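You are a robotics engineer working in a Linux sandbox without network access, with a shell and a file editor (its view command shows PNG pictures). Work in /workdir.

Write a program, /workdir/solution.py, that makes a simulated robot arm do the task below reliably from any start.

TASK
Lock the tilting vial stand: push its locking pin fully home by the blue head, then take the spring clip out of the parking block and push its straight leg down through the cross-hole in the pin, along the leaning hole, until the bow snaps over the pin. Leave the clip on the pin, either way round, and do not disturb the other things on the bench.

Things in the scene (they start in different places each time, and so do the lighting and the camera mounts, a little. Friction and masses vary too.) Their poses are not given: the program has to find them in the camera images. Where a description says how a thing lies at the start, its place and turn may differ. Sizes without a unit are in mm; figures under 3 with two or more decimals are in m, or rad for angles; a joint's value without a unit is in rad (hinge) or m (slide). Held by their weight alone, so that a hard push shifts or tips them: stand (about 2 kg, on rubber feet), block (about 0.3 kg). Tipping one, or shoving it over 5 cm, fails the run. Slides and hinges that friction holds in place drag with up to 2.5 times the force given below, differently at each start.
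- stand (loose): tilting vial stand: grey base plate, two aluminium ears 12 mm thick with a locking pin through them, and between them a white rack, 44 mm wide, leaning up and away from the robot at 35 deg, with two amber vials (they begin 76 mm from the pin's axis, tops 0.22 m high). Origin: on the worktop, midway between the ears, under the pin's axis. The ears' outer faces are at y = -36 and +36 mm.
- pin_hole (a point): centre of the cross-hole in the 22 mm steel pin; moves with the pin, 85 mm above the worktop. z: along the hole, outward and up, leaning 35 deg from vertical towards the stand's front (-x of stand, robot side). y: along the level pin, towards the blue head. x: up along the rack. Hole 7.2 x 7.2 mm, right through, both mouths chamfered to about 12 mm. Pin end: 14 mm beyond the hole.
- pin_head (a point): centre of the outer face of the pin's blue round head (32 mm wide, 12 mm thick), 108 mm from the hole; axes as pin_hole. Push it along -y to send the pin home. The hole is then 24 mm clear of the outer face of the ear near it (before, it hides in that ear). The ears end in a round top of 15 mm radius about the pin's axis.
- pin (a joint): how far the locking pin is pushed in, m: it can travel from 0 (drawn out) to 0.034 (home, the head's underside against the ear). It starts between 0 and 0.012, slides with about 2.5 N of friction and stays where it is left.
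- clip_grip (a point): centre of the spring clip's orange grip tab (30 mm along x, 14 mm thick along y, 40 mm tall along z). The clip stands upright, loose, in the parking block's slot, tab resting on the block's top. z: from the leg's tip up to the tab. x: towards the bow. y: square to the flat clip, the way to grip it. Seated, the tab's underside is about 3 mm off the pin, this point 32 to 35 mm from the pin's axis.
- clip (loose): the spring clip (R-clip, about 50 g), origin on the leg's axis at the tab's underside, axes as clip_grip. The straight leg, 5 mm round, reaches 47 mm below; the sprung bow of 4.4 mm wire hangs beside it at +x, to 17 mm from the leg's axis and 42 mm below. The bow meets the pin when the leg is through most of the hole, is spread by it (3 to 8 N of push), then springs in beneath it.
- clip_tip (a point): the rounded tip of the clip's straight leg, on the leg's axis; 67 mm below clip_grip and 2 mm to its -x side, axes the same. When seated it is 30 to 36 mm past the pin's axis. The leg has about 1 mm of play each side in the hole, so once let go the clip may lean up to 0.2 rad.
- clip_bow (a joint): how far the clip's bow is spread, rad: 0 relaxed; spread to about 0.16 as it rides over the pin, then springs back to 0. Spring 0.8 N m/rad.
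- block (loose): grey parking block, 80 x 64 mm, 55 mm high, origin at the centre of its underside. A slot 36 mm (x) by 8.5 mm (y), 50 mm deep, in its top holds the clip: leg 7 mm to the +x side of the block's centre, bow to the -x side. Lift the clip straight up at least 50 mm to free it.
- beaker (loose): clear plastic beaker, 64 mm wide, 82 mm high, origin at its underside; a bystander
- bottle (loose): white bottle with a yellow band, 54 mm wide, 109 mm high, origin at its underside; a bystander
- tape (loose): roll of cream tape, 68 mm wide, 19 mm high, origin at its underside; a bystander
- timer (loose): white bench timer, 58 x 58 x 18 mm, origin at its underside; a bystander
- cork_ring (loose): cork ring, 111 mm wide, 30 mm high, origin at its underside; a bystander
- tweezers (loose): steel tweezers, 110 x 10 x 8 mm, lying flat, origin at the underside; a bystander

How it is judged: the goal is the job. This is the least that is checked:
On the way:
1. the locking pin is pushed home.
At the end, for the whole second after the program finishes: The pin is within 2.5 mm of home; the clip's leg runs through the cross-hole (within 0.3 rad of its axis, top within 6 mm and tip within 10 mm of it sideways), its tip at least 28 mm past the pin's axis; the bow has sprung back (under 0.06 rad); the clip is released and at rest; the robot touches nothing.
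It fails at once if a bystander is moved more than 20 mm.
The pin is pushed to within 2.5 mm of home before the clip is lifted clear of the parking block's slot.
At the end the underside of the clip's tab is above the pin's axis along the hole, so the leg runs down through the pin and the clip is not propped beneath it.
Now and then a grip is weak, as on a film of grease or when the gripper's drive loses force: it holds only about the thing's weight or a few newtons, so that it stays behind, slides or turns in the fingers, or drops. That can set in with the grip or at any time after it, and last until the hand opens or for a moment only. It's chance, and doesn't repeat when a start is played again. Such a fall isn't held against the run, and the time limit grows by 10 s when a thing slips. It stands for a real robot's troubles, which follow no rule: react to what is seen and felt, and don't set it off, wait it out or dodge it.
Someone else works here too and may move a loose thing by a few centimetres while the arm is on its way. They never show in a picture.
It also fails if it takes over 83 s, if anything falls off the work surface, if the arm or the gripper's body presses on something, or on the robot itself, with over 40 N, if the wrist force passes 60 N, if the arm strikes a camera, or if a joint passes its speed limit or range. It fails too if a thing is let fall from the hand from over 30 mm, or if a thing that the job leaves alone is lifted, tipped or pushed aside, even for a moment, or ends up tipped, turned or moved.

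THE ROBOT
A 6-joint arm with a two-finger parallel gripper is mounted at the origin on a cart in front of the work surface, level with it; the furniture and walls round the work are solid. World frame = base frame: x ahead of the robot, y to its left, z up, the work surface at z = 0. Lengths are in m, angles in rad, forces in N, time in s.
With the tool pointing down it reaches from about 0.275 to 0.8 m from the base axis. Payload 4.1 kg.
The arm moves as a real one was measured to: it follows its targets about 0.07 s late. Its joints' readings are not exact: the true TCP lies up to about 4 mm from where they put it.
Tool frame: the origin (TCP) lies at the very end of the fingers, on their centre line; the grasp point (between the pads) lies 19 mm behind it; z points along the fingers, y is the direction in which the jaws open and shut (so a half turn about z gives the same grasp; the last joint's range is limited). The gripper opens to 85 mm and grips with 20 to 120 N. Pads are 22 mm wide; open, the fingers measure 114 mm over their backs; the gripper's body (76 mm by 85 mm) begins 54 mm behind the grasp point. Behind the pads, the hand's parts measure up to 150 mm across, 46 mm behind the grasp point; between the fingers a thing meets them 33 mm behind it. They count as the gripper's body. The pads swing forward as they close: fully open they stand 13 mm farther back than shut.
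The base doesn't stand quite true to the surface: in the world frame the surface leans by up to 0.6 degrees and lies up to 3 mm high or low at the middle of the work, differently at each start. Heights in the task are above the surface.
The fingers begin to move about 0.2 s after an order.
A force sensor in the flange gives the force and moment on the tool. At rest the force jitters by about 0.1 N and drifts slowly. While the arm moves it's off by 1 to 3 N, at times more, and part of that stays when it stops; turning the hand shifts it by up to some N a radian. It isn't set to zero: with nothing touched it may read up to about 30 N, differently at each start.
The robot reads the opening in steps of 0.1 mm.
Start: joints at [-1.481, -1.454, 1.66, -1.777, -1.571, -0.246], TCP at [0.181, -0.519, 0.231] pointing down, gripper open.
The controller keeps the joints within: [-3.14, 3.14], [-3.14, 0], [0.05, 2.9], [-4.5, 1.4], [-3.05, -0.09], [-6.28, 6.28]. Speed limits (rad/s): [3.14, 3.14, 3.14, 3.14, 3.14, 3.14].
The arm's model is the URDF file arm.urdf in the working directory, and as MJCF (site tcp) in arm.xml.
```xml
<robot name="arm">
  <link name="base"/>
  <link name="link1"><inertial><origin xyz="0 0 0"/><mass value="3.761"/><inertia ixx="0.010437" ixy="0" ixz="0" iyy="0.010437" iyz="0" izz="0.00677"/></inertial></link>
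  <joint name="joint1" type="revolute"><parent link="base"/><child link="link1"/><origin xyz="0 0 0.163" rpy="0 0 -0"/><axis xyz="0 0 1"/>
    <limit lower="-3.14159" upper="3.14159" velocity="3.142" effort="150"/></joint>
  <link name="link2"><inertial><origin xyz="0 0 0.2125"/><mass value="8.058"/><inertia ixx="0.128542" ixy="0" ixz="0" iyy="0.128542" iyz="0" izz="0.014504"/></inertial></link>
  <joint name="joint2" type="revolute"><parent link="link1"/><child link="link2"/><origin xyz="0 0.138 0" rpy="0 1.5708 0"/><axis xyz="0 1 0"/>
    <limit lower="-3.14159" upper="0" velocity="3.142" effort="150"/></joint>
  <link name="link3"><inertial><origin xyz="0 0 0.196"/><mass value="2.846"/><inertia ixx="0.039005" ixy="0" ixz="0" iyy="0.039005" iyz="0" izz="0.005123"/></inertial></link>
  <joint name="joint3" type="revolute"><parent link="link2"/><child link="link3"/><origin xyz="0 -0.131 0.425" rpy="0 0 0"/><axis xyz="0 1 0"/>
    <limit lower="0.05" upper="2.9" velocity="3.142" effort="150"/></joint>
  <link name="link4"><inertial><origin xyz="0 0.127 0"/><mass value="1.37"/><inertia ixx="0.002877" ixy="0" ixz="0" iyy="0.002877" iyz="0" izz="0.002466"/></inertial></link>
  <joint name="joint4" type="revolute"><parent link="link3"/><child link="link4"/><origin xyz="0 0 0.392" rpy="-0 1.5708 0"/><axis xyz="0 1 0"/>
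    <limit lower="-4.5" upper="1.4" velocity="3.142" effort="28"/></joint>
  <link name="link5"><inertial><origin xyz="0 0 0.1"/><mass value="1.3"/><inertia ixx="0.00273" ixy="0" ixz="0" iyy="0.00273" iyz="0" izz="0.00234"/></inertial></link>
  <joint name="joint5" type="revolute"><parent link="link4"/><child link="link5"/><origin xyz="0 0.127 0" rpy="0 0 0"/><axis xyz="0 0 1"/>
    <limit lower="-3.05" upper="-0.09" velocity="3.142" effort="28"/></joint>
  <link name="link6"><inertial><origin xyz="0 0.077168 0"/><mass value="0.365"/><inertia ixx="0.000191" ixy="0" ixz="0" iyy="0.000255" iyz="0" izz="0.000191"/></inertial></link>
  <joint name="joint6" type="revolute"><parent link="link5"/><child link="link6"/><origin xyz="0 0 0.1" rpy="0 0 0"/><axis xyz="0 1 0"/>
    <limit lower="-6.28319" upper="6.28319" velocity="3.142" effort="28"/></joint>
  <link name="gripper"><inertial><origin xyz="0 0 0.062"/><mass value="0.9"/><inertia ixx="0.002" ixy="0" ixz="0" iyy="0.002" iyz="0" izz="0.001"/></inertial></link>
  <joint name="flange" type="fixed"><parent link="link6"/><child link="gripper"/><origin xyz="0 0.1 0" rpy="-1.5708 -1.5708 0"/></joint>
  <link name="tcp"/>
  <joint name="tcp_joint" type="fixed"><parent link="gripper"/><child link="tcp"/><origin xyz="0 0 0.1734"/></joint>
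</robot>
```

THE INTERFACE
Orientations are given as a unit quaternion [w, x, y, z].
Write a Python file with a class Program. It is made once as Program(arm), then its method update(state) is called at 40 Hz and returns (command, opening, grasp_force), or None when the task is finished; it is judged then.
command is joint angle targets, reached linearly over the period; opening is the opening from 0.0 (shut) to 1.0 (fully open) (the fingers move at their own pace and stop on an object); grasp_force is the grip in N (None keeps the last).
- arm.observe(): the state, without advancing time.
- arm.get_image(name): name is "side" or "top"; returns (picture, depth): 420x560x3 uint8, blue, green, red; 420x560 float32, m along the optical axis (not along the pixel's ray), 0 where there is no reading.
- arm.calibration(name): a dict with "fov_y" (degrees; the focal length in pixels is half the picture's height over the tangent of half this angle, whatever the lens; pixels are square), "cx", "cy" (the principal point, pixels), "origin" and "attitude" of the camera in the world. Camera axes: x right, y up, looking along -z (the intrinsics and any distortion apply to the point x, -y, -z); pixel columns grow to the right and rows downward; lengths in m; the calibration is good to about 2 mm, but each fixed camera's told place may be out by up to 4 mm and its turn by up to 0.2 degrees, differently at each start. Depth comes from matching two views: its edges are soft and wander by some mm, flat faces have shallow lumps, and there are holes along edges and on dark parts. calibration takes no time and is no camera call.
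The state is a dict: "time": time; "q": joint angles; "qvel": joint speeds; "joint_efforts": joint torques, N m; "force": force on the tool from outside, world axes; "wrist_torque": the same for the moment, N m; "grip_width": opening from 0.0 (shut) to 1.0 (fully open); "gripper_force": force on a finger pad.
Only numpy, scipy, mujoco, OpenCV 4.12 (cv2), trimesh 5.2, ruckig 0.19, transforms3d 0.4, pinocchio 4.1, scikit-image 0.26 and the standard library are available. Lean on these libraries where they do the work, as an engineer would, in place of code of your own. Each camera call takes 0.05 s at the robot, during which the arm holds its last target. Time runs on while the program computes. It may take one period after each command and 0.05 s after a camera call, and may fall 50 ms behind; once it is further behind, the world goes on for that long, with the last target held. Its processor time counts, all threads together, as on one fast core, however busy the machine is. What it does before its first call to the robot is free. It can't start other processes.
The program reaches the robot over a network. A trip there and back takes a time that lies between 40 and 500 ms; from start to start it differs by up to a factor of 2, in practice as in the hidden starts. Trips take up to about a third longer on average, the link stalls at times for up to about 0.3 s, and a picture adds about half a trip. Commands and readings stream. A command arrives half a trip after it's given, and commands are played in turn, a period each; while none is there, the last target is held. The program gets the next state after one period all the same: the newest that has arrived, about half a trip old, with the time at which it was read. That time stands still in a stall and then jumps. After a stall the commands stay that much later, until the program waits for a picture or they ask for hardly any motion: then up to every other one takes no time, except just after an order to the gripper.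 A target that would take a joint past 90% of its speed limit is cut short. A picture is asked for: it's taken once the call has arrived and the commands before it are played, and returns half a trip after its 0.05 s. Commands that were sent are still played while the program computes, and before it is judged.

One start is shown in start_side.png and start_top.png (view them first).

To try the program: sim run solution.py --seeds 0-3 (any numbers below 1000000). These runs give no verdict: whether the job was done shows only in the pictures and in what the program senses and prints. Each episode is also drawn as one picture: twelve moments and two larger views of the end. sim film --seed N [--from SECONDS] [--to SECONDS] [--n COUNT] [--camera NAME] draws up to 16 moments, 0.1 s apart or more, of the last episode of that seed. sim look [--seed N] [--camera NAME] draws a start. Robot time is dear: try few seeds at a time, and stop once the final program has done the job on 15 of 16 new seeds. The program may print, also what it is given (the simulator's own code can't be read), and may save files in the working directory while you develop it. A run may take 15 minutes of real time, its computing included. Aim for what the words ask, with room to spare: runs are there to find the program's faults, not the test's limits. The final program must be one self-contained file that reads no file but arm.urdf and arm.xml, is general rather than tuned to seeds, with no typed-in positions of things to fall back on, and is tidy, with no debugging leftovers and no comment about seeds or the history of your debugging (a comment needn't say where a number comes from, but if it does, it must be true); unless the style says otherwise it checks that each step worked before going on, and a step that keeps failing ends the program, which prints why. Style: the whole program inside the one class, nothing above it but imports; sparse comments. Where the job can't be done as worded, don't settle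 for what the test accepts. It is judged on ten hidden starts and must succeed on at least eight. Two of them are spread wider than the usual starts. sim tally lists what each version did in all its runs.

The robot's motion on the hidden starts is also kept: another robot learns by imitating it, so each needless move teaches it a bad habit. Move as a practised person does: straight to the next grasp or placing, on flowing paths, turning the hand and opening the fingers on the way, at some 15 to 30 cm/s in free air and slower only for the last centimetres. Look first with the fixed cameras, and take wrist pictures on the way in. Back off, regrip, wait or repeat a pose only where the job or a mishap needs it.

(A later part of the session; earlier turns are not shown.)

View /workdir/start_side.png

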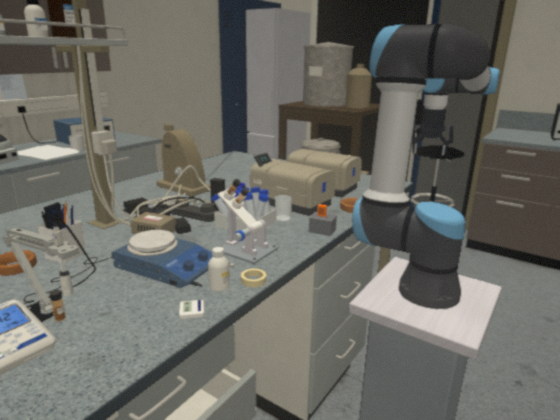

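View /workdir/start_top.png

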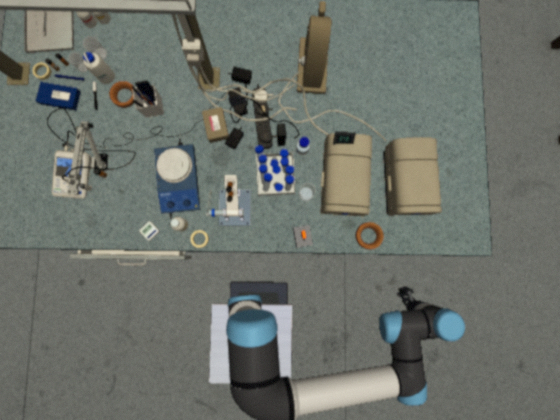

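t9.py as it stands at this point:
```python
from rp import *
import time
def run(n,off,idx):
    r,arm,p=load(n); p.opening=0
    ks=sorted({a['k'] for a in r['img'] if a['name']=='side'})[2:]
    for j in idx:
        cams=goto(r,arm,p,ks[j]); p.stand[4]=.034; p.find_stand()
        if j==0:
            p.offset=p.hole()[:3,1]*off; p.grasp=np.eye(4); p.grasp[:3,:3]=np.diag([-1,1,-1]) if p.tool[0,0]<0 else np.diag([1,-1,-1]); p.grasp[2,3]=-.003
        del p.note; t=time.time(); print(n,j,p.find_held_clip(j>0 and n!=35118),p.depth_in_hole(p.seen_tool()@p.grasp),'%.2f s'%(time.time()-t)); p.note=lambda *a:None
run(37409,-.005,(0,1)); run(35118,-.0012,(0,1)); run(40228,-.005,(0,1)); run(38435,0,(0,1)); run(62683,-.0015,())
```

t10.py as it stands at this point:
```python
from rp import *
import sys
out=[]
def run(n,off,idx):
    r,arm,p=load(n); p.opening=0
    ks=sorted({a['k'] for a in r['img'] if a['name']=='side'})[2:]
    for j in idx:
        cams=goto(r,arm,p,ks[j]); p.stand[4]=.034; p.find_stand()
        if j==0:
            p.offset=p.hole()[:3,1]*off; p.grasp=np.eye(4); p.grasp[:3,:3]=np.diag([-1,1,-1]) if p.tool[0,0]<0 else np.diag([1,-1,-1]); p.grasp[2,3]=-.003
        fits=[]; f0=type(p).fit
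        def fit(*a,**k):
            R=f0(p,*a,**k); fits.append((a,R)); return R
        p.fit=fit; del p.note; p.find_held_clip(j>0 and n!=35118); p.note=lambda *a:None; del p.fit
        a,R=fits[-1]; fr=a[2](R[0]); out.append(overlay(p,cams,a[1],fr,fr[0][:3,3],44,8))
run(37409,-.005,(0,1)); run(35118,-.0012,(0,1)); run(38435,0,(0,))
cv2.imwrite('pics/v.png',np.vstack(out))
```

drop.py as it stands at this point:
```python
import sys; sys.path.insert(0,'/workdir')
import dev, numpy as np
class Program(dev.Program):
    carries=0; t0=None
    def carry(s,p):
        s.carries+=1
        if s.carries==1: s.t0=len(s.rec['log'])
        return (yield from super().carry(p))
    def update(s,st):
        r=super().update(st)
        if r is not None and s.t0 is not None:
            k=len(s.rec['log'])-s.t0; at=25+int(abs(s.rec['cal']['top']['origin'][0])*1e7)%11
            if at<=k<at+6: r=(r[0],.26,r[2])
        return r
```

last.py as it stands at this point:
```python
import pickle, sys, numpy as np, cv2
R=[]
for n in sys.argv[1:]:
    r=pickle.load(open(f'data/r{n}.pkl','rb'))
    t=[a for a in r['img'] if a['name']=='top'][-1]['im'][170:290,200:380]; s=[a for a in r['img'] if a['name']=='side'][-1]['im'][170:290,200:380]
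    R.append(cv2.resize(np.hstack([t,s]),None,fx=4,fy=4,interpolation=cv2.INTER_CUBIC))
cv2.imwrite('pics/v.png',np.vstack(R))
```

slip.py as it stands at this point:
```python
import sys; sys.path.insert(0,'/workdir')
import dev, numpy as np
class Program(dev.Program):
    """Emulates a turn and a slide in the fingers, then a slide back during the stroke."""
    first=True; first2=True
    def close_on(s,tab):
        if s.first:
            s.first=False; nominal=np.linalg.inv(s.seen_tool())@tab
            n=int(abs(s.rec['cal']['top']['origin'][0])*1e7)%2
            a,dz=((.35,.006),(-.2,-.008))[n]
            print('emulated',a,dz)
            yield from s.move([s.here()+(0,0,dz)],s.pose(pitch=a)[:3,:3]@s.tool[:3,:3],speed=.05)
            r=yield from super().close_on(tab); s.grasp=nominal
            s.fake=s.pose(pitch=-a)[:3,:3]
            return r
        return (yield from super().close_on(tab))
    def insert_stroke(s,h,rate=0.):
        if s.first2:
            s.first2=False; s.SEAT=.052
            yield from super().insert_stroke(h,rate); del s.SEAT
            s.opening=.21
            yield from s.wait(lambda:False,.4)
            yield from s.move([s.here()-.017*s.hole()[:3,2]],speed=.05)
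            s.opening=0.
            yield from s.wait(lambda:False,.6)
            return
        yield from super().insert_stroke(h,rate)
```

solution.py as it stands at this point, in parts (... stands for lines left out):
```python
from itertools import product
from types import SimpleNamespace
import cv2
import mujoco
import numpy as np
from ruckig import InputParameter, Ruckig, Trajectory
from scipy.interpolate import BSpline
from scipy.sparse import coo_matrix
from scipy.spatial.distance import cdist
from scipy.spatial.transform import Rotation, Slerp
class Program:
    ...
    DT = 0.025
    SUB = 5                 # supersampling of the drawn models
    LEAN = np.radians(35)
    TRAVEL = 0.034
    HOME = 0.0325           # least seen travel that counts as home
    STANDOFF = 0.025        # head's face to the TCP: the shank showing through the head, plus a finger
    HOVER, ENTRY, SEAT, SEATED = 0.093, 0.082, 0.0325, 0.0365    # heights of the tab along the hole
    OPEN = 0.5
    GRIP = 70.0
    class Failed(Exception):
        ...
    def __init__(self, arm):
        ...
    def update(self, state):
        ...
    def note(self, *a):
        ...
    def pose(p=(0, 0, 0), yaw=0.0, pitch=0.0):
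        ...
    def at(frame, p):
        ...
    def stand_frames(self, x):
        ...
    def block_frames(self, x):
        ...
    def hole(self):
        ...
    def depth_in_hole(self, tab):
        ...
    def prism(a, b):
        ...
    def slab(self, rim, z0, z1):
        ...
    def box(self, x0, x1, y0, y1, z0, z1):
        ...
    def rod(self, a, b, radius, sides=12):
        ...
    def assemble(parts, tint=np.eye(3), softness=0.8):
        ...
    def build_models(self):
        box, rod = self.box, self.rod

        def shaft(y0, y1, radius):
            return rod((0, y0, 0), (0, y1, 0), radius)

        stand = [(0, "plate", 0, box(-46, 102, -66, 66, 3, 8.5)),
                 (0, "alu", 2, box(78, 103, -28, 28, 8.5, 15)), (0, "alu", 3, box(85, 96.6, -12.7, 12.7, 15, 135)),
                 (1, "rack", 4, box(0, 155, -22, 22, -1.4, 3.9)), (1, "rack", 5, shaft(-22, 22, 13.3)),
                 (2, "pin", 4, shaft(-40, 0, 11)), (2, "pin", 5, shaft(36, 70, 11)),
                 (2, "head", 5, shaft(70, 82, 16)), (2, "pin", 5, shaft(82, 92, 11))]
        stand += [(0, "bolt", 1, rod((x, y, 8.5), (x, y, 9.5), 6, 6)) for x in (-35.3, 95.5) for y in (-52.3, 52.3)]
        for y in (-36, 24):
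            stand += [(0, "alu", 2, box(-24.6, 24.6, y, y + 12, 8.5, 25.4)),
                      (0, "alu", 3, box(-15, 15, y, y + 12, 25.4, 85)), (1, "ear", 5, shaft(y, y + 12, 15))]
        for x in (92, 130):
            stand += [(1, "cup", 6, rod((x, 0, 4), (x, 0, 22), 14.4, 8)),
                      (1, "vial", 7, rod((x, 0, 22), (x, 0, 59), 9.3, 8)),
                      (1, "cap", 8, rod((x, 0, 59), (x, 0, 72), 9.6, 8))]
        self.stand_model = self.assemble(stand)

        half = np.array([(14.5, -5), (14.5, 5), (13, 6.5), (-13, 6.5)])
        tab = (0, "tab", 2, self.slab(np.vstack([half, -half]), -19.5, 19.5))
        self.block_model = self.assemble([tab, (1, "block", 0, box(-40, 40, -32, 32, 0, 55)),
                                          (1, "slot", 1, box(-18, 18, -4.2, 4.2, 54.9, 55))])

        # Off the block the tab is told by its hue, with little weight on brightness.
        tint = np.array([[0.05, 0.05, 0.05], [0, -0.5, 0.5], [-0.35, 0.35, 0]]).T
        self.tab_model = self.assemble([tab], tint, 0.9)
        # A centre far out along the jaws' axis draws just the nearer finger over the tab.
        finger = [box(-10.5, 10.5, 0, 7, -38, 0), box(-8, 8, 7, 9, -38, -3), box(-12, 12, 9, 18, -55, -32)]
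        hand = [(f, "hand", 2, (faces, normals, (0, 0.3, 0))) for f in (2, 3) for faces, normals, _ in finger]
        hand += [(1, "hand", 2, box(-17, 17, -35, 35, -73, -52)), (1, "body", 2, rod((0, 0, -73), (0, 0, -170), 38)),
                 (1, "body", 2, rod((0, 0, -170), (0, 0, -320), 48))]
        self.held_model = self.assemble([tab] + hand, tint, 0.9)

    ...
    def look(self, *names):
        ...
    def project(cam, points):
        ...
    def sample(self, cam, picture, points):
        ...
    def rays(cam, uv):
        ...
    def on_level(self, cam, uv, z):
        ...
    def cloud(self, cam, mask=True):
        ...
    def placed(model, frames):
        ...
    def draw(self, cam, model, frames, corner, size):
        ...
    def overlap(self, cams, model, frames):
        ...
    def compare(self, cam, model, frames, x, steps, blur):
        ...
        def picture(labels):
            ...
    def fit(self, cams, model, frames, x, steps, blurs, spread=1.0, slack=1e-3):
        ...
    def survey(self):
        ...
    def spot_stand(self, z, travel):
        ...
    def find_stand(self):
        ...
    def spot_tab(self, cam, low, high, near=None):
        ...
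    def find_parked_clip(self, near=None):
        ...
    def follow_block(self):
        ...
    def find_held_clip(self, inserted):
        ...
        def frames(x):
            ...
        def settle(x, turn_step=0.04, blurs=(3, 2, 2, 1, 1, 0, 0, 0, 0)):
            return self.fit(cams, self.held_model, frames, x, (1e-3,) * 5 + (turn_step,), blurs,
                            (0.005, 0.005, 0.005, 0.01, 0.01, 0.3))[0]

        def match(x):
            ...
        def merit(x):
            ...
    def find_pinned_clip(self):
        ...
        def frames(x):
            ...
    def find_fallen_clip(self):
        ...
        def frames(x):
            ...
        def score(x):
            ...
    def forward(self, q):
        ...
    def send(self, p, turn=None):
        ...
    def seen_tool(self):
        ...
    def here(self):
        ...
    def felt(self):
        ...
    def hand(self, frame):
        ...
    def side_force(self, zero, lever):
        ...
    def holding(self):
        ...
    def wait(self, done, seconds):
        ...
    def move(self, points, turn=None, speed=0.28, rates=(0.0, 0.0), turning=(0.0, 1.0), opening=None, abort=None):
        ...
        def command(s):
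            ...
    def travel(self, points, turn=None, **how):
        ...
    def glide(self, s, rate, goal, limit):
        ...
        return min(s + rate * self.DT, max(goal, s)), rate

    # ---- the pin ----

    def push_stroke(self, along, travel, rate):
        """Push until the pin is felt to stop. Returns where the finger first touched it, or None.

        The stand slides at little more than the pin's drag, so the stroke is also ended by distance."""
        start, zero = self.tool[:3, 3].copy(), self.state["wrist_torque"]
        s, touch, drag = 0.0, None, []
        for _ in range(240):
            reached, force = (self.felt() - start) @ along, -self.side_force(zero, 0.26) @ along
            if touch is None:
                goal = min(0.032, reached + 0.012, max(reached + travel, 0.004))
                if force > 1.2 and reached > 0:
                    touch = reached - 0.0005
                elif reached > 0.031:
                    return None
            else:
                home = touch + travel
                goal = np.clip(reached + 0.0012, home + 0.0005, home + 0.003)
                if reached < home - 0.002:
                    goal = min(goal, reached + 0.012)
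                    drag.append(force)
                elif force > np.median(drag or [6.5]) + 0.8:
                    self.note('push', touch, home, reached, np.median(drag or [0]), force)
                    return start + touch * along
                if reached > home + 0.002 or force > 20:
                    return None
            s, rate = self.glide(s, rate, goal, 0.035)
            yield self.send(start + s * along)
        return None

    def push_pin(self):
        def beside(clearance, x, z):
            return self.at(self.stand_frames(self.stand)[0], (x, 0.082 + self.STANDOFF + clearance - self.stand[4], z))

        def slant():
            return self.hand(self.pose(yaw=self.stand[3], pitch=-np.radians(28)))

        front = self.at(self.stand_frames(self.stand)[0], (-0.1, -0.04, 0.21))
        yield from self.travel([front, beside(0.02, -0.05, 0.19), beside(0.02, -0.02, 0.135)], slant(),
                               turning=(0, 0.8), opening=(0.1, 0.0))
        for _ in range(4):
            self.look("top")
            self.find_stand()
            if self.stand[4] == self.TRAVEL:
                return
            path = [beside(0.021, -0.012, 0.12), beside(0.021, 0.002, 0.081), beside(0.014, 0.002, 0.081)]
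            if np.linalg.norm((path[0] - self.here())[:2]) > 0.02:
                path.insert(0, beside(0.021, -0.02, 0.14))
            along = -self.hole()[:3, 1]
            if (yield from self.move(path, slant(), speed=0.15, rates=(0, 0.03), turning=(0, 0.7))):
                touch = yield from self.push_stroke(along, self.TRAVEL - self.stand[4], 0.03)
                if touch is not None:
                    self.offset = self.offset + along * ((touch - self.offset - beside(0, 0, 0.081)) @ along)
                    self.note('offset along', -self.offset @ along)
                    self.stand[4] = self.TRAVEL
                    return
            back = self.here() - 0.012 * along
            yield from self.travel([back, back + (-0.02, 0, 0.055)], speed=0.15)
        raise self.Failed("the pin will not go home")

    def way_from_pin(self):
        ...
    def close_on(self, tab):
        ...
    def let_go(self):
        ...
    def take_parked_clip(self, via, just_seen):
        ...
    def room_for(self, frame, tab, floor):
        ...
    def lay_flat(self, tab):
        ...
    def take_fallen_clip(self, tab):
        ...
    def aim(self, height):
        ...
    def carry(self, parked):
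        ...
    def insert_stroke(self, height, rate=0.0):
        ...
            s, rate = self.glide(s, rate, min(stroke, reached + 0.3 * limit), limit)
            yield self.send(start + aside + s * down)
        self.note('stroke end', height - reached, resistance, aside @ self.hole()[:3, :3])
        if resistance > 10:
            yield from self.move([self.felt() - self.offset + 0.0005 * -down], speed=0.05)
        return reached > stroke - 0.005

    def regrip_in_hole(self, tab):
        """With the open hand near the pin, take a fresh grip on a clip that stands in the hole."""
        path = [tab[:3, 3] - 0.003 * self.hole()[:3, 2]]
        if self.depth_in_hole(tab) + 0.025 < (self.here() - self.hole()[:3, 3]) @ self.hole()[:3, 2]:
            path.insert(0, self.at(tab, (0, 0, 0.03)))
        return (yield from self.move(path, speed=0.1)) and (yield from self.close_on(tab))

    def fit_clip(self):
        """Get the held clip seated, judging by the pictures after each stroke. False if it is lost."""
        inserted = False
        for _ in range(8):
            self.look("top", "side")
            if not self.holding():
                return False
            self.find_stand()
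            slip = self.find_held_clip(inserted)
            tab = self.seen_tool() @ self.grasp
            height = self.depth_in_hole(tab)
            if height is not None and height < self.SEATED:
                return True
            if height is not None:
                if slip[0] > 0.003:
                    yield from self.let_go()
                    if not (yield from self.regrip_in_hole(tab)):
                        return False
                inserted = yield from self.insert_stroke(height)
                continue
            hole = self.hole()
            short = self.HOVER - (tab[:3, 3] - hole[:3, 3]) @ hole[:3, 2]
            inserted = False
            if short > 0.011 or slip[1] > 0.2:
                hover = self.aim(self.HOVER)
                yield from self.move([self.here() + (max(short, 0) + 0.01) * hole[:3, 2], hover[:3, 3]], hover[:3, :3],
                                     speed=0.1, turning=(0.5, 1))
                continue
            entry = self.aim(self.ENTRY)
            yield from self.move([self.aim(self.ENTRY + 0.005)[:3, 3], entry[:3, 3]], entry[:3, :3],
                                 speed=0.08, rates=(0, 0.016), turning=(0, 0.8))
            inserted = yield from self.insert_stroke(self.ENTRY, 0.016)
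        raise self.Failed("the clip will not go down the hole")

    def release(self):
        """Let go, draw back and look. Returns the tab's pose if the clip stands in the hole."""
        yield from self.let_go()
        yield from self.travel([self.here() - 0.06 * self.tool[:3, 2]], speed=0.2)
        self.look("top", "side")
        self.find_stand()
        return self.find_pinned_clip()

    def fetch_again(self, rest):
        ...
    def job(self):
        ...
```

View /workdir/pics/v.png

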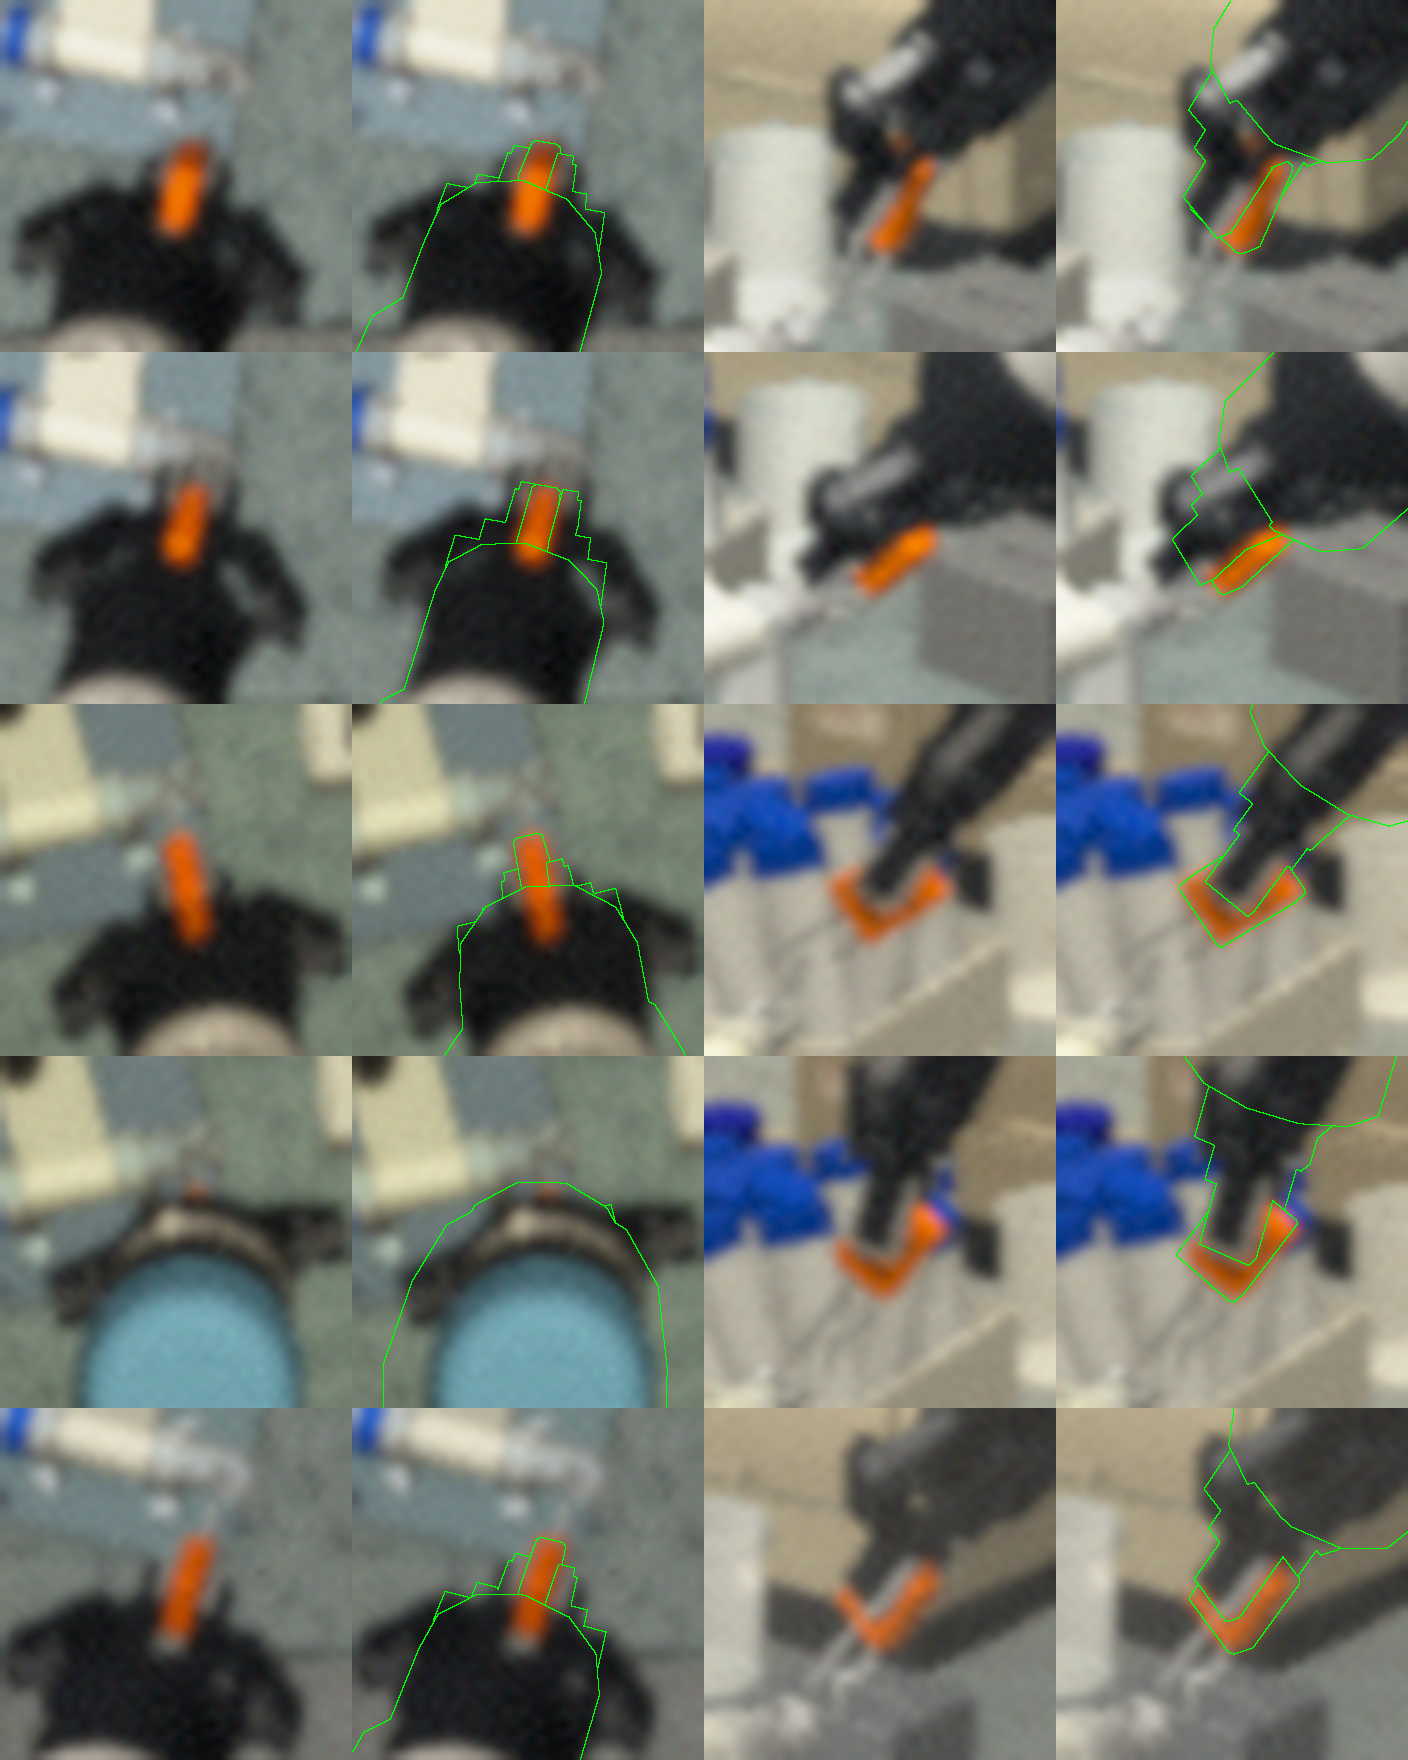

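```bash
cd /workdir; python - <<'E'
s=open('solution.py').read()
def rep(a,b):
    global s
    assert s.count(a)==1,(s.count(a),a); s=s.replace(a,b)
rep('''        hand += [(1, "hand", 2, box(-17, 17, -35, 35, -73, -52)), (1, "body", 2, rod((0, 0, -73), (0, 0, -170), 38)),
                 (1, "body", 2, rod((0, 0, -170), (0, 0, -320), 48))]
''','''        hand += [(1, "hand", 0, box(-18, 18, -35, 35, -70, -50)), (1, "body", 2, rod((0, 0, -125), (0, 0, -320), 38))]
''')
rep("(0.005, 0.005, 0.005, 0.01, 0.01, 0.3))[0]","(0.004, 0.0015, 0.004, 0.01, 0.01, 0.3))[0]")
open('solution.py','w').write(s)
E
export OMP_NUM_THREADS=1 OPENBLAS_NUM_THREADS=1; python t9.py; python t10.py > /dev/null
```

View /workdir/pics/v.png

```text
12.77 held [ 0.0002 -0.0003  0.0025  0.0002 -0.0109 -0.1838] 0.6762
12.77 held again [ 0.0002 -0.0003  0.0025  0.0002 -0.0109 -0.1838] 0.6762
12.77 tab in hole frame [-0.0029  0.0009  0.1016]
37409 0 (np.float64(0.008569919964421671), np.float64(0.1837626374182807)) None 0.40 s
17.08 held [-0.002  -0.0006 -0.0032 -0.0063 -0.0024  0.0631] 0.475
17.08 held again [-0.0013 -0.0003 -0.0036 -0.01   -0.0192  0.3844] 0.5374
17.08 tab in hole frame [-0.0175 -0.0007  0.0545]
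37409 1 (np.float64(0.025311760956666925), np.float64(0.38438053600656963)) 0.05447416895436477 0.51 s
13.63 held [-0.0029 -0.0005  0.0015 -0.0043  0.0026  0.3153] 0.7363
13.63 held again [-0.0029 -0.0006  0.0016 -0.0047  0.0027  0.3219] 0.7368
13.63 tab in hole frame [-0.0076  0.0008  0.0893]
35118 0 (np.float64(0.006687886531160914), np.float64(0.321948545413505)) None 0.46 s
15.07 held [-0.0005  0.0001  0.0024  0.0031 -0.0018  0.0849] 0.7051
15.07 tab in hole frame [ 0.0012 -0.0004  0.091 ]
35118 1 (np.float64(0.0036643321350529655), np.float64(0.0)) None 0.14 s
12.81 held [-0.0008 -0.0001  0.0013 -0.002  -0.0033  0.0174] 0.6854
12.81 tab in hole frame [-0.0051  0.0013  0.095 ]
40228 0 (np.float64(0.0034852481974594553), np.float64(0.0)) None 0.12 s
16.08 held [-0.0009 -0.0001  0.0011  0.0008 -0.0016  0.0015] 0.6996
16.08 tab in hole frame [-0.0036  0.      0.0333]
40228 1 (np.float64(0.0005986135536944933), np.float64(0.0)) 0.03329353068391322 0.15 s
11.71 held [ 0.0004 -0.0004  0.0009 -0.0022 -0.0021 -0.0213] 0.7792
11.71 tab in hole frame [-0.004   0.0003  0.0943]
38435 0 (np.float64(0.0024082757111376133), np.float64(0.0)) None 0.12 s
14.78 held [ 0.0007 -0.0002  0.0007 -0.001  -0.0009 -0.0344] 0.7187
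14.78 tab in hole frame [-0.0038  0.0003  0.0329]
38435 1 (np.float64(0.0005881943252025246), np.float64(0.0)) 0.032928846435215015 0.13 s
```

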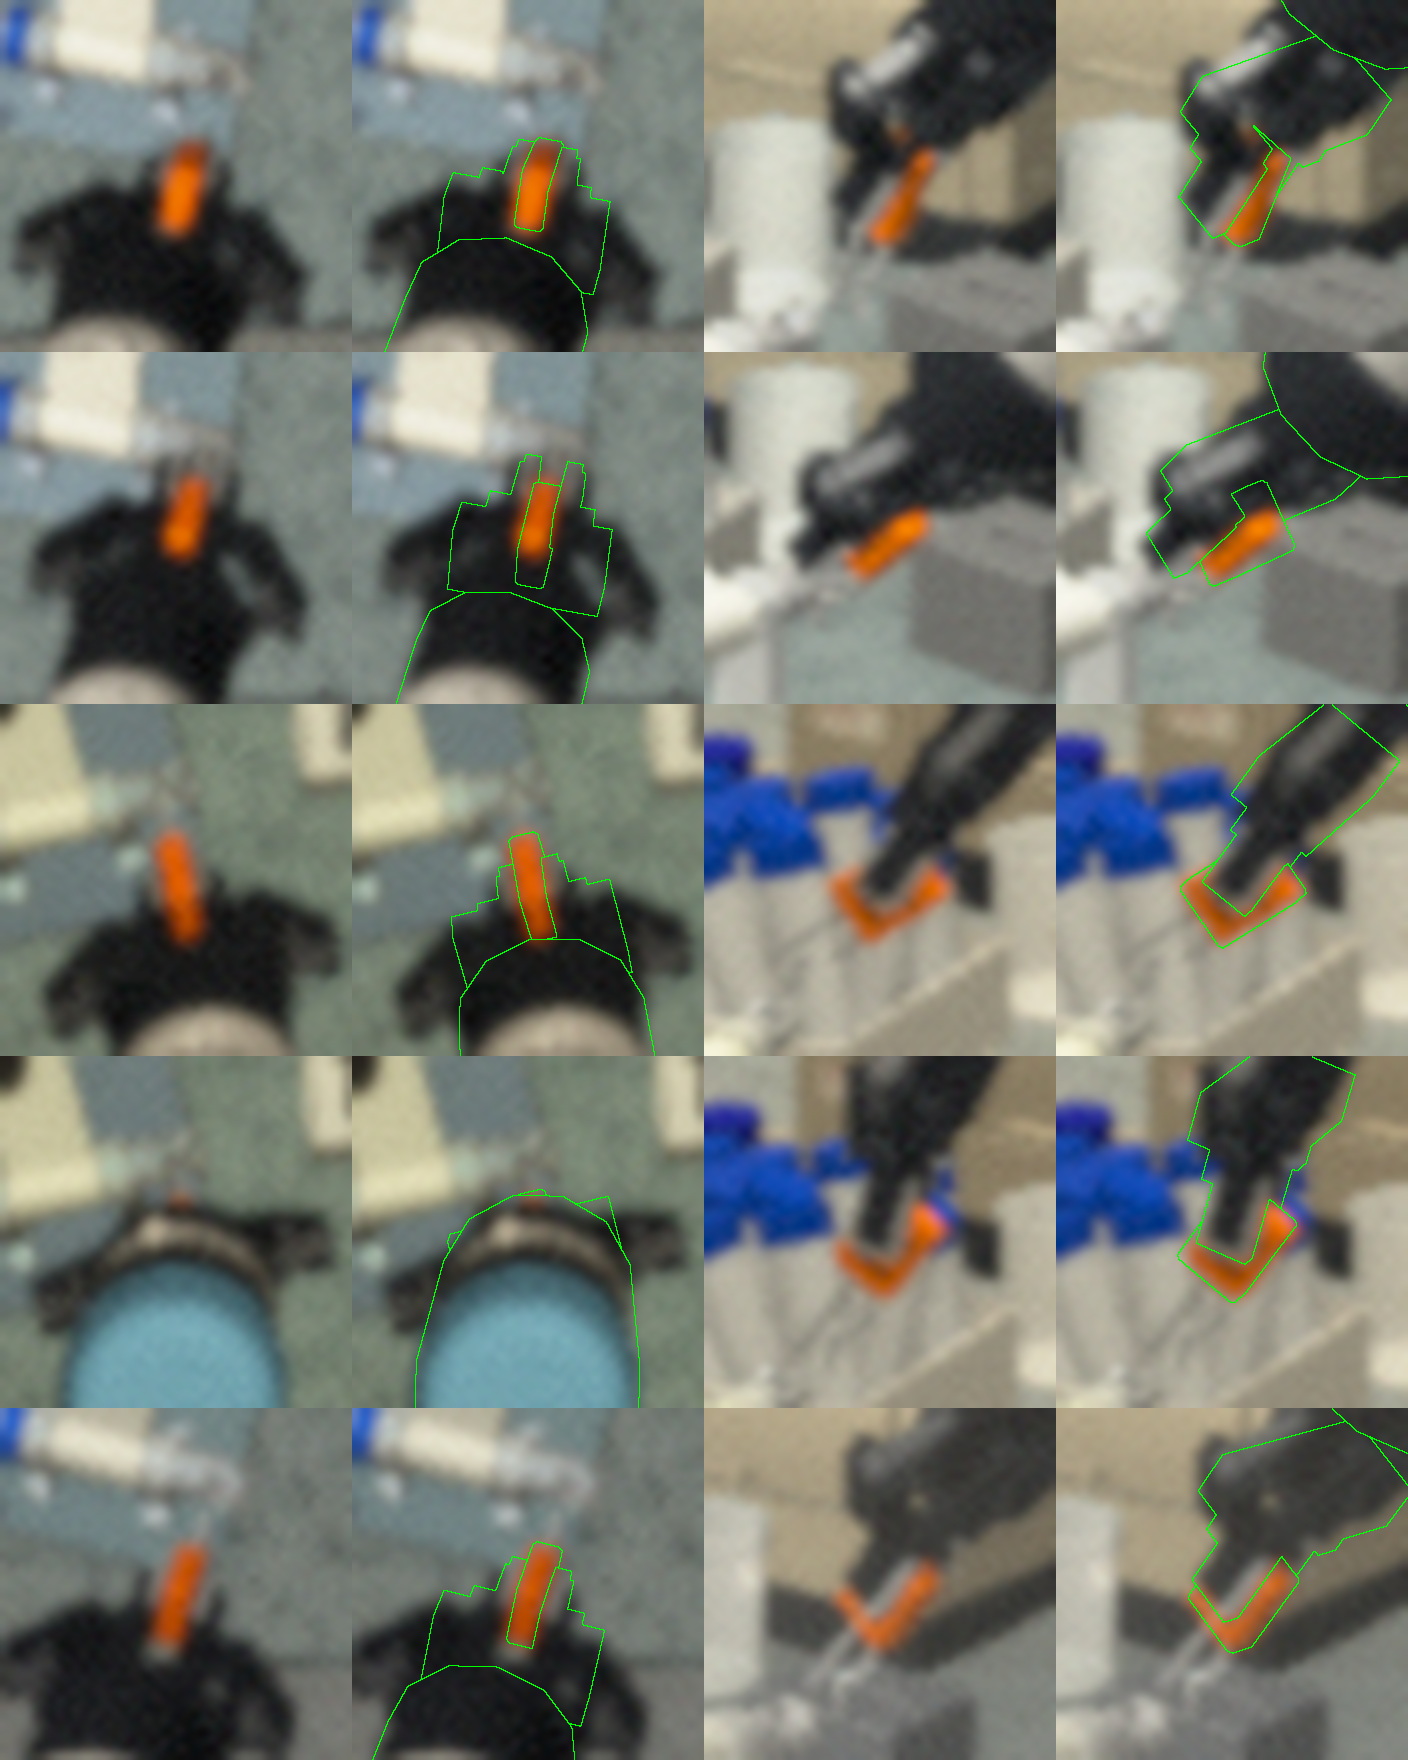

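```bash
cd /workdir; python - <<'E'
s=open('solution.py').read()
def rep(a,b):
    global s
    assert s.count(a)==1,(s.count(a),a); s=s.replace(a,b)
a=s.index("    def regrip_in_hole"); b=s.index("    def release(self)")
s=s[:a]+'''    def regrip_in_hole(self, tab):
        """With the open hand above the pin, take a fresh grip on a clip that stands in the hole."""
        path = [self.at(tab, (0, 0, z)) for z in (0.03, -0.003)]
        return (yield from self.move(path, self.hand(self.hole()), speed=0.1, turning=(0, 0.5))) and (yield from self.close_on(tab))

    def fit_clip(self):
        """Work the held clip into the hole until it is seated or needs a fresh grip. False if it is lost."""
        inserted = False
        for _ in range(8):
            self.look("top", "side")
            if not self.holding():
                return False
            self.find_stand()
            slid, turned = self.find_held_clip(inserted)
            tab, hole = self.seen_tool() @ self.grasp, self.hole()
            height = self.depth_in_hole(tab)
            short = self.HOVER - (tab[:3, 3] - hole[:3, 3]) @ hole[:3, 2]
            if height is not None:
                if height < self.SEATED or inserted and slid > 0.004:
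                    return True
                inserted = yield from self.insert_stroke(height)
            elif short > 0.011 or turned > 0.2:
                hover, inserted = self.aim(self.HOVER), False
                yield from self.move([self.here() + (max(short, 0) + 0.01) * hole[:3, 2], hover[:3, 3]], hover[:3, :3],
                                     speed=0.1, turning=(0.5, 1))
            else:
                entry = self.aim(self.ENTRY)
                yield from self.move([self.aim(self.ENTRY + 0.005)[:3, 3], entry[:3, 3]], entry[:3, :3],
                                     speed=0.08, rates=(0, 0.016), turning=(0, 0.8))
                inserted = yield from self.insert_stroke(self.ENTRY, 0.016)
        raise self.Failed("the clip will not go down the hole")

'''+s[b:]
rep('''        yield from self.travel([self.here() - 0.06 * self.tool[:3, 2]], speed=0.2)
''','''        depth = -self.grasp[2, 3]
        yield from self.travel([self.here() - (0.055 + max(depth, 0)) * self.tool[:3, 2]], speed=0.2)
''')
rep('(1, "body", 2, rod((0, 0, -125), (0, 0, -320), 38))]','(1, "body", 2, box(-18, 18, -30, 30, -125, -95)),\n                 (1, "body", 2, rod((0, 0, -125), (0, 0, -320), 38))]')
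open('solution.py','w').write(s)
E
export OMP_NUM_THREADS=1 OPENBLAS_NUM_THREADS=1; python t9.py | grep -v "^[0-9]\{5\} "; sim run slip.py --seeds 1-2 | grep -v "find stand\|block"; sim run drop.py --seeds 4 | grep -v "find stand\|^         \|block"
```

```text
12.77 held [-0.0005 -0.0002  0.0025  0.0014 -0.011  -0.1732] 0.6566
12.77 held again [-0.0005 -0.0002  0.0025  0.0014 -0.011  -0.1732] 0.6566
12.77 tab in hole frame [-0.0025  0.0009  0.1017]
17.08 held [-0.0021 -0.0004 -0.0045 -0.0061 -0.0022  0.0623] 0.4952
17.08 tab in hole frame [-0.0113 -0.0004  0.0407]
13.63 held [-0.0031 -0.0004  0.0015 -0.0039  0.0025  0.3121] 0.736
13.63 held again [-0.0031 -0.0004  0.0015 -0.0039  0.0025  0.3121] 0.736
13.63 tab in hole frame [-0.0071  0.0006  0.0894]
15.07 held [-0.0006  0.0001  0.0016  0.0028 -0.0008  0.0805] 0.6745
15.07 tab in hole frame [ 0.0012 -0.0005  0.0907]
12.81 held [-0.0006 -0.0001  0.001  -0.0021 -0.0028  0.0225] 0.6754
12.81 tab in hole frame [-0.005   0.0012  0.0949]
16.08 held [-0.001  -0.0001  0.0003  0.0007 -0.0009  0.0081] 0.6873
16.08 tab in hole frame [-0.0033  0.      0.0332]
11.71 held [ 0.0001 -0.0003  0.0006 -0.0018 -0.0021 -0.0276] 0.7825
11.71 tab in hole frame [-0.0041  0.0003  0.0944]
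14.78 held [ 0.0004 -0.0002  0.0006 -0.0004 -0.001  -0.0293] 0.7115
14.78 tab in hole frame [-0.0039  0.0002  0.0332]
seed 1: stopped at 19.56 s: the program stopped with an error, or used up its computing time (19.56 s, 1.0 s of it while the program computed)
  peaks (forces smoothed over 0.04 s; joint_speed as a share of its limit): {'wrist_N': 7.69, 'joint_speed': 0.64}
  printed:
    Traceback (most recent call last):
      File "/workdir/dev.py", line 21, in update
        r=super().update(st)
      File "/workdir/solution.py", line 51, in update
        return next(self.script, None)
      File "/workdir/solution.py", line 912, in job
        if held and (yield from self.fit_clip()):
                     ^^^^^^^^^^^^^^^^^^^^^^^^^^
      File "/workdir/solution.py", line 844, in fit_clip
        slid, turned = self.find_held_clip(inserted)
                       ~~~~~~~~~~~~~~~~~~~^^^^^^^^^^
      File "/workdir/solution.py", line 463, in find_held_clip
        start = max((np.r_[x[:3] / 2, slip] for slip in slips), key=merit)
      File "/workdir/solution.py", line 457, in merit
        return match(x) + 0.15 * (inserted and self.depth_in_hole(frames(x)[0]) is not None)
                          ~~~~~^~~~~~~~~~~~~~~~~~~~~~~~~~~~~~~~~~~~~~~~~~~~~~~~~~~~~~~~~~~~~
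    TypeError: unsupported operand type(s) for *: 'float' and 'NoneType'
    0.00 stand [ 0.5664  0.105  -0.0023  0.2225  0.0009] [-1.1705  0.5475  0.6626 -0.906 ]
    7.18 push 0.0152 0.0482 0.0493 4.3075 5.6961
    7.18 offset along -0.0012
    emulated 0.35 0.006
    11.44 grip 13.384 37.453
    13.79 held [-0.0033 -0.0005  0.002  -0.0042  0.0021  0.3081] 0.7304
    13.79 held again [-0.003  -0.0005  0.0016 -0.0045  0.0028  0.322 ] 0.7344
    13.79 tab in hole frame [-0.0074  0.0007  0.0892]
    15.37 held [-0.0006  0.0002  0.0014  0.0035 -0.0006  0.0787] 0.6734
    15.37 tab in hole frame [ 0.0013 -0.0006  0.0905]
    17.62 stroke end 0.0529 1.8853 [ 0.0004 -0.0009 -0.    ]
    19.17 held [-0.0006  0.0003 -0.0018 -0.0166 -0.013   0.1494] 0.7789
    rec 35118
seed 2: stopped at 17.75 s: the program stopped with an error, or used up its computing time (17.75 s, 0.9 s of it while the program computed)
  peaks (forces smoothed over 0.04 s; joint_speed as a share of its limit): {'wrist_N': 8.07, 'joint_speed': 0.81}; upsets: ['stand was moved 19 mm at 3.9 s']
  printed:
    Traceback (most recent call last):
      File "/workdir/dev.py", line 21, in update
        r=super().update(st)
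      File "/workdir/solution.py", line 51, in update
        return next(self.script, None)
      File "/workdir/solution.py", line 912, in job
        if held and (yield from self.fit_clip()):
                     ^^^^^^^^^^^^^^^^^^^^^^^^^^
      File "/workdir/solution.py", line 844, in fit_clip
        slid, turned = self.find_held_clip(inserted)
                       ~~~~~~~~~~~~~~~~~~~^^^^^^^^^^
      File "/workdir/solution.py", line 463, in find_held_clip
        start = max((np.r_[x[:3] / 2, slip] for slip in slips), key=merit)
      File "/workdir/solution.py", line 457, in merit
        return match(x) + 0.15 * (inserted and self.depth_in_hole(frames(x)[0]) is not None)
                          ~~~~~^~~~~~~~~~~~~~~~~~~~~~~~~~~~~~~~~~~~~~~~~~~~~~~~~~~~~~~~~~~~~
    TypeError: unsupported operand type(s) for *: 'float' and 'NoneType'
    0.00 stand [ 0.4812  0.0584 -0.0024 -0.2126  0.0068] [0.5706 0.349  0.3721 0.2782]
    7.22 push 0.019 0.0463 0.0477 5.4852 6.5156
    7.22 offset along -0.005
    emulated -0.2 -0.008
    11.11 grip 13.1471 70.2712
    12.82 held [-0.0004 -0.0003  0.0024  0.001  -0.0112 -0.1728] 0.6529
    12.82 held again [-0.0004 -0.0003  0.0024  0.001  -0.0112 -0.1728] 0.6529
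    12.82 tab in hole frame [-0.0026  0.0008  0.1019]
    15.74 stroke end 0.0527 1.4522 [ 0.0008 -0.     -0.    ]
    17.29 held [-0.0019 -0.0005 -0.0038 -0.0045 -0.002   0.0792] 0.4757
    rec 37409
seed 1 drawn, picture: /workdir/pics/film_35_1.png
seed 2 drawn, picture: /workdir/pics/film_35_2.png
2 run
seed 4: ran (24.88 s, 1.27 s of it while the program computed)
  peaks (forces smoothed over 0.04 s; joint_speed as a share of its limit): {'wrist_N': 8.19, 'joint_speed': 0.58}
  printed:
    0.00 stand [ 0.4456  0.0455 -0.0031 -0.2063  0.0048] [-0.5476  1.179   0.8533 -1.6392]
    6.83 push 0.0166 0.0458 0.0466 3.93 5.758
    6.83 offset along -0.0026
    10.47 grip 13.1471 68.6897
    11.89 aborted
    14.44 fallen [ 0.4212 -0.076   0.0119  1.7864  0.    ] 1.0656 0.7464
    14.44 fallen [ 0.4221 -0.0747  0.0156  2.1195  1.5708] 0.7285 0.5145
    14.44 fallen [ 0.4212 -0.076   0.0119  1.7864  3.1416] 1.0354 0.7461
    14.44 fallen [ 0.4196 -0.0769  0.0156  1.7865  4.7124] 0.7089 0.4899
    18.64 grip 12.4365 69.1564
    22.79 fallen [ 0.4327 -0.074   0.0077  1.6332  0.    ] 0.6723 0.5513
    22.79 fallen [ 0.4337 -0.0735  0.0034  1.9617  1.5708] 1.0068 0.8184
    22.79 fallen [ 0.4337 -0.0742  0.007   4.6226  3.1416] 0.6808 0.5619
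    22.79 fallen [ 0.4334 -0.0737  0.0036  1.9177  4.7124] 1.0554 0.8252
    Stopped: there is no room for the hand round the fallen clip
    rec 15629
seed 4 drawn, picture: /workdir/pics/film_36_4.png
1 run
```

```bash
cd /workdir; python - <<'E'
import pickle, numpy as np
for n,t in ((74890,2.9),(37409,3.9),(12657,4.2)):
    r=pickle.load(open(f'data/r{n}.pkl','rb')); st=[a[1] for k,a in r['notes'] if a[0]=='stand'][0]
    tl=r['img'][2]['t']
    for dt in (-1,-.5,0):
        s=min(r['log'],key=lambda s:abs(s['time']-t-dt)); d=s['meas'][:3,3]-st[:3]; print(n,'t',s['time'],'look',tl,d.round(3),np.linalg.norm(d).round(3))
s=open('solution.py').read()
def rep(a,b):
    global s
    assert s.count(a)==1,(s.count(a),a); s=s.replace(a,b)
rep('''        The stand slides at little more than the pin's drag, so the stroke is also ended by distance."""''',
'''        The stand slides at little more than the pin's drag, so the stroke is also ended by distance,
        and it slopes down a little for the finger's friction to hold the stand on its feet."""''')
rep("            yield self.send(start + s * along)","            yield self.send(start + s * (along - (0, 0, 0.13)))")
rep("Returns where the finger first touched it, or None.","Returns where the TCP is with the pin home, or None.")
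rep("return start + touch * along","return start + home * along")
a=s.index("        for _ in range(4):\n            self.look(\"top\")"); b=s.index("            back = self.here() - 0.012 * along")
s=s[:a]+'''        stop = None
        for _ in range(4):
            self.look("top")
            self.find_stand()
            if self.stand[4] == self.TRAVEL:
                if stop is not None:
                    self.offset = self.offset + surprise(stop)
                return
            path = [beside(0.021, -0.012, 0.12), beside(0.021, 0.002, 0.084), beside(0.014, 0.002, 0.084)]
            if np.linalg.norm((path[0] - self.here())[:2]) > 0.02:
                path.insert(0, beside(0.021, -0.02, 0.14))
            along, stop = -self.hole()[:3, 1], None
            if (yield from self.move(path, slant(), speed=0.15, rates=(0, 0.03), turning=(0, 0.7))):
                stop = yield from self.push_stroke(along, self.TRAVEL - self.stand[4], 0.03)
            if stop is not None:
                self.stand[4] = self.TRAVEL
                self.note('offset along', -surprise(stop) @ along)
                if np.linalg.norm(surprise(stop)) < 0.011:
                    self.offset = self.offset + surprise(stop)
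                    return
'''+s[b:]
rep('''        front = self.at(self.stand_frames''','''        def surprise(stop):
            axis = self.hole()[:3, 1]
            return axis * ((stop - self.offset - beside(0, 0, 0)) @ axis)

        front = self.at(self.stand_frames''')
rep("goal = min(0.032, reached + 0.012, max(reached + travel, 0.004))","goal = min(0.032, reached + min(0.012, travel + 0.003))")
open('solution.py','w').write(s)
s=open('slip.py').read()
s=s.replace("            return\n        yield from super().insert_stroke(h,rate)","            return True\n        return (yield from super().insert_stroke(h,rate))")
open('slip.py','w').write(s)
E
cat > dry.py <<'E'
import solution, numpy as np, itertools, types
q0=np.array([-1.481,-1.454,1.66,-1.777,-1.571,-.246])
class D(solution.Program):
    def survey(s): s.stand=s.S.copy(); s.block=s.B.copy(); s.cams={'top':None}
    def look(s,*a): pass
    def find_stand(s): pass
    def cloud(s,*a): return None,np.zeros((1,3))
    def follow_block(s): return True
    def push_stroke(s,along,tr,r):
        p=s.tool[:3,3]+along*(tr+.014); yield from s.move([p],speed=.035); return p
    def find_held_clip(s,i): return 0,0
    def find_pinned_clip(s): return s.hole()@s.pose((0,0,.03))
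rows=[]
for x,y,a,(bx,by,ba) in itertools.product((.40,.52,.66),(-.03,.15),(-.45,.45),((.40,-.32,2.3),(.56,-.15,4.))):
    p=D(None); p.S=np.array([x,y,0,a,.005]); p.B=np.array([bx,by,.075,ba,.005,0]); q=q0; Q=[q]; w=1
    import io,contextlib; o=io.StringIO()
    with contextlib.redirect_stdout(o):
      while True:
        r=p.update(dict(q=q,force=np.zeros(3),wrist_torque=np.zeros(3),grip_width=w,gripper_force=70))
        if r is None: break
        q=r[0]; w=max(r[1],.155); Q.append(q)
    Q=np.array(Q); print(x,y,a,bx,ba,'T %.1f'%(len(Q)*.025),'v',(abs(np.diff(Q,axis=0)).max(0)/.025/3.14).round(2),'q3max %.2f q2min %.2f q5 %.2f..%.2f'%(Q[:,2].max(),Q[:,1].min(),Q[:,4].min(),Q[:,4].max()),o.getvalue()[:30].strip())
E
python dry.py
```

```text
74890 t 1.9 look 4.225 [-0.256 -0.413  0.224] 0.535
74890 t 2.3917 look 4.225 [-0.203 -0.287  0.219] 0.414
74890 t 2.9 look 4.225 [-0.149 -0.155  0.213] 0.303
37409 t 2.9083 look 4.0333 [-0.126 -0.092  0.211] 0.262
37409 t 3.4083 look 4.0333 [-0.074  0.038  0.202] 0.218
37409 t 3.9083 look 4.0333 [-0.004  0.122  0.15 ] 0.194
12657 t 3.1917 look 4.2917 [-0.132 -0.084  0.21 ] 0.262
12657 t 3.6917 look 4.2917 [-0.073  0.042  0.201] 0.218
12657 t 4.1917 look 4.2917 [-0.01   0.125  0.147] 0.193
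0.4 -0.03 -0.45 0.4 2.3 T 13.1 v [0.53 0.5  0.41 0.4  0.23 0.41] q3max 2.80 q2min -2.51 q5 -1.79..-1.33 Done: the pin is home and the
0.4 -0.03 -0.45 0.56 4.0 T 14.2 v [0.53 0.35 0.29 0.4  0.23 0.66] q3max 2.80 q2min -2.51 q5 -1.79..-1.37 Done: the pin is home and the
0.4 -0.03 0.45 0.4 2.3 T 13.8 v [0.39 0.3  0.19 0.47 0.24 0.55] q3max 2.74 q2min -2.53 q5 -1.57..-0.96 Done: the pin is home and the
0.4 -0.03 0.45 0.56 4.0 T 12.4 v [0.39 0.37 0.37 0.55 0.4  0.43] q3max 2.74 q2min -2.53 q5 -1.57..-0.96 Done: the pin is home and the
0.4 0.15 -0.45 0.4 2.3 T 15.0 v [0.59 0.28 0.24 0.28 0.27 0.43] q3max 2.66 q2min -2.57 q5 -1.97..-1.43 Done: the pin is home and the
0.4 0.15 -0.45 0.56 4.0 T 14.9 v [0.59 0.28 0.27 0.28 0.27 0.72] q3max 2.66 q2min -2.57 q5 -1.97..-1.43 Done: the pin is home and the
0.4 0.15 0.45 0.4 2.3 T 14.9 v [0.54 0.36 0.18 0.45 0.22 0.65] q3max 2.68 q2min -2.53 q5 -1.57..-1.02 Done: the pin is home and the
0.4 0.15 0.45 0.56 4.0 T 13.6 v [0.54 0.39 0.4  0.45 0.33 0.65] q3max 2.68 q2min -2.53 q5 -1.57..-1.04 Done: the pin is home and the
0.52 -0.03 -0.45 0.4 2.3 T 13.2 v [0.31 0.26 0.36 0.53 0.13 0.22] q3max 2.53 q2min -2.10 q5 -1.79..-1.46 Done: the pin is home and the
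0.52 -0.03 -0.45 0.56 4.0 T 14.2 v [0.31 0.25 0.26 0.31 0.17 0.62] q3max 2.53 q2min -2.10 q5 -1.79..-1.44 Done: the pin is home and the
0.52 -0.03 0.45 0.4 2.3 T 14.0 v [0.25 0.24 0.14 0.32 0.22 0.46] q3max 2.48 q2min -1.99 q5 -1.57..-0.99 Done: the pin is home and the
0.52 -0.03 0.45 0.56 4.0 T 12.2 v [0.25 0.27 0.34 0.37 0.38 0.46] q3max 2.48 q2min -1.99 q5 -1.57..-0.99 Done: the pin is home and the
0.52 0.15 -0.45 0.4 2.3 T 15.1 v [0.36 0.23 0.2  0.35 0.19 0.22] q3max 2.46 q2min -2.22 q5 -1.93..-1.49 Done: the pin is home and the
0.52 0.15 -0.45 0.56 4.0 T 15.0 v [0.36 0.23 0.23 0.31 0.23 0.67] q3max 2.42 q2min -2.22 q5 -1.93..-1.49 Done: the pin is home and the
0.52 0.15 0.45 0.4 2.3 T 15.0 v [0.32 0.27 0.16 0.3  0.19 0.5 ] q3max 2.41 q2min -2.09 q5 -1.57..-1.10 Done: the pin is home and the
0.52 0.15 0.45 0.56 4.0 T 13.4 v [0.32 0.27 0.38 0.44 0.33 0.5 ] q3max 2.40 q2min -2.09 q5 -1.57..-1.12 Done: the pin is home and the
0.66 -0.03 -0.45 0.4 2.3 T 13.9 v [0.22 0.21 0.22 0.52 0.08 0.17] q3max 2.23 q2min -1.83 q5 -1.79..-1.50 Done: the pin is home and the
0.66 -0.03 -0.45 0.56 4.0 T 14.5 v [0.22 0.21 0.19 0.34 0.15 0.56] q3max 2.19 q2min -1.83 q5 -1.79..-1.46 Done: the pin is home and the
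0.66 -0.03 0.45 0.4 2.3 T 14.4 v [0.2  0.2  0.14 0.23 0.2  0.45] q3max 2.12 q2min -1.63 q5 -1.57..-1.04 Done: the pin is home and the
0.66 -0.03 0.45 0.56 4.0 T 12.5 v [0.2  0.2  0.35 0.39 0.36 0.45] q3max 2.12 q2min -1.63 q5 -1.57..-1.05 Done: the pin is home and the
0.66 0.15 -0.45 0.4 2.3 T 15.6 v [0.27 0.21 0.23 0.34 0.14 0.18] q3max 2.24 q2min -1.95 q5 -1.90..-1.52 Done: the pin is home and the
0.66 0.15 -0.45 0.56 4.0 T 15.2 v [0.27 0.21 0.23 0.33 0.2  0.63] q3max 2.24 q2min -1.95 q5 -1.90..-1.51 Done: the pin is home and the
0.66 0.15 0.45 0.4 2.3 T 15.4 v [0.22 0.2  0.12 0.24 0.17 0.45] q3max 2.14 q2min -1.79 q5 -1.57..-1.15 Done: the pin is home and the
0.66 0.15 0.45 0.56 4.0 T 13.7 v [0.22 0.2  0.27 0.52 0.3  0.45] q3max 2.14 q2min -1.79 q5 -1.57..-1.17 Done: the pin is home and the
```

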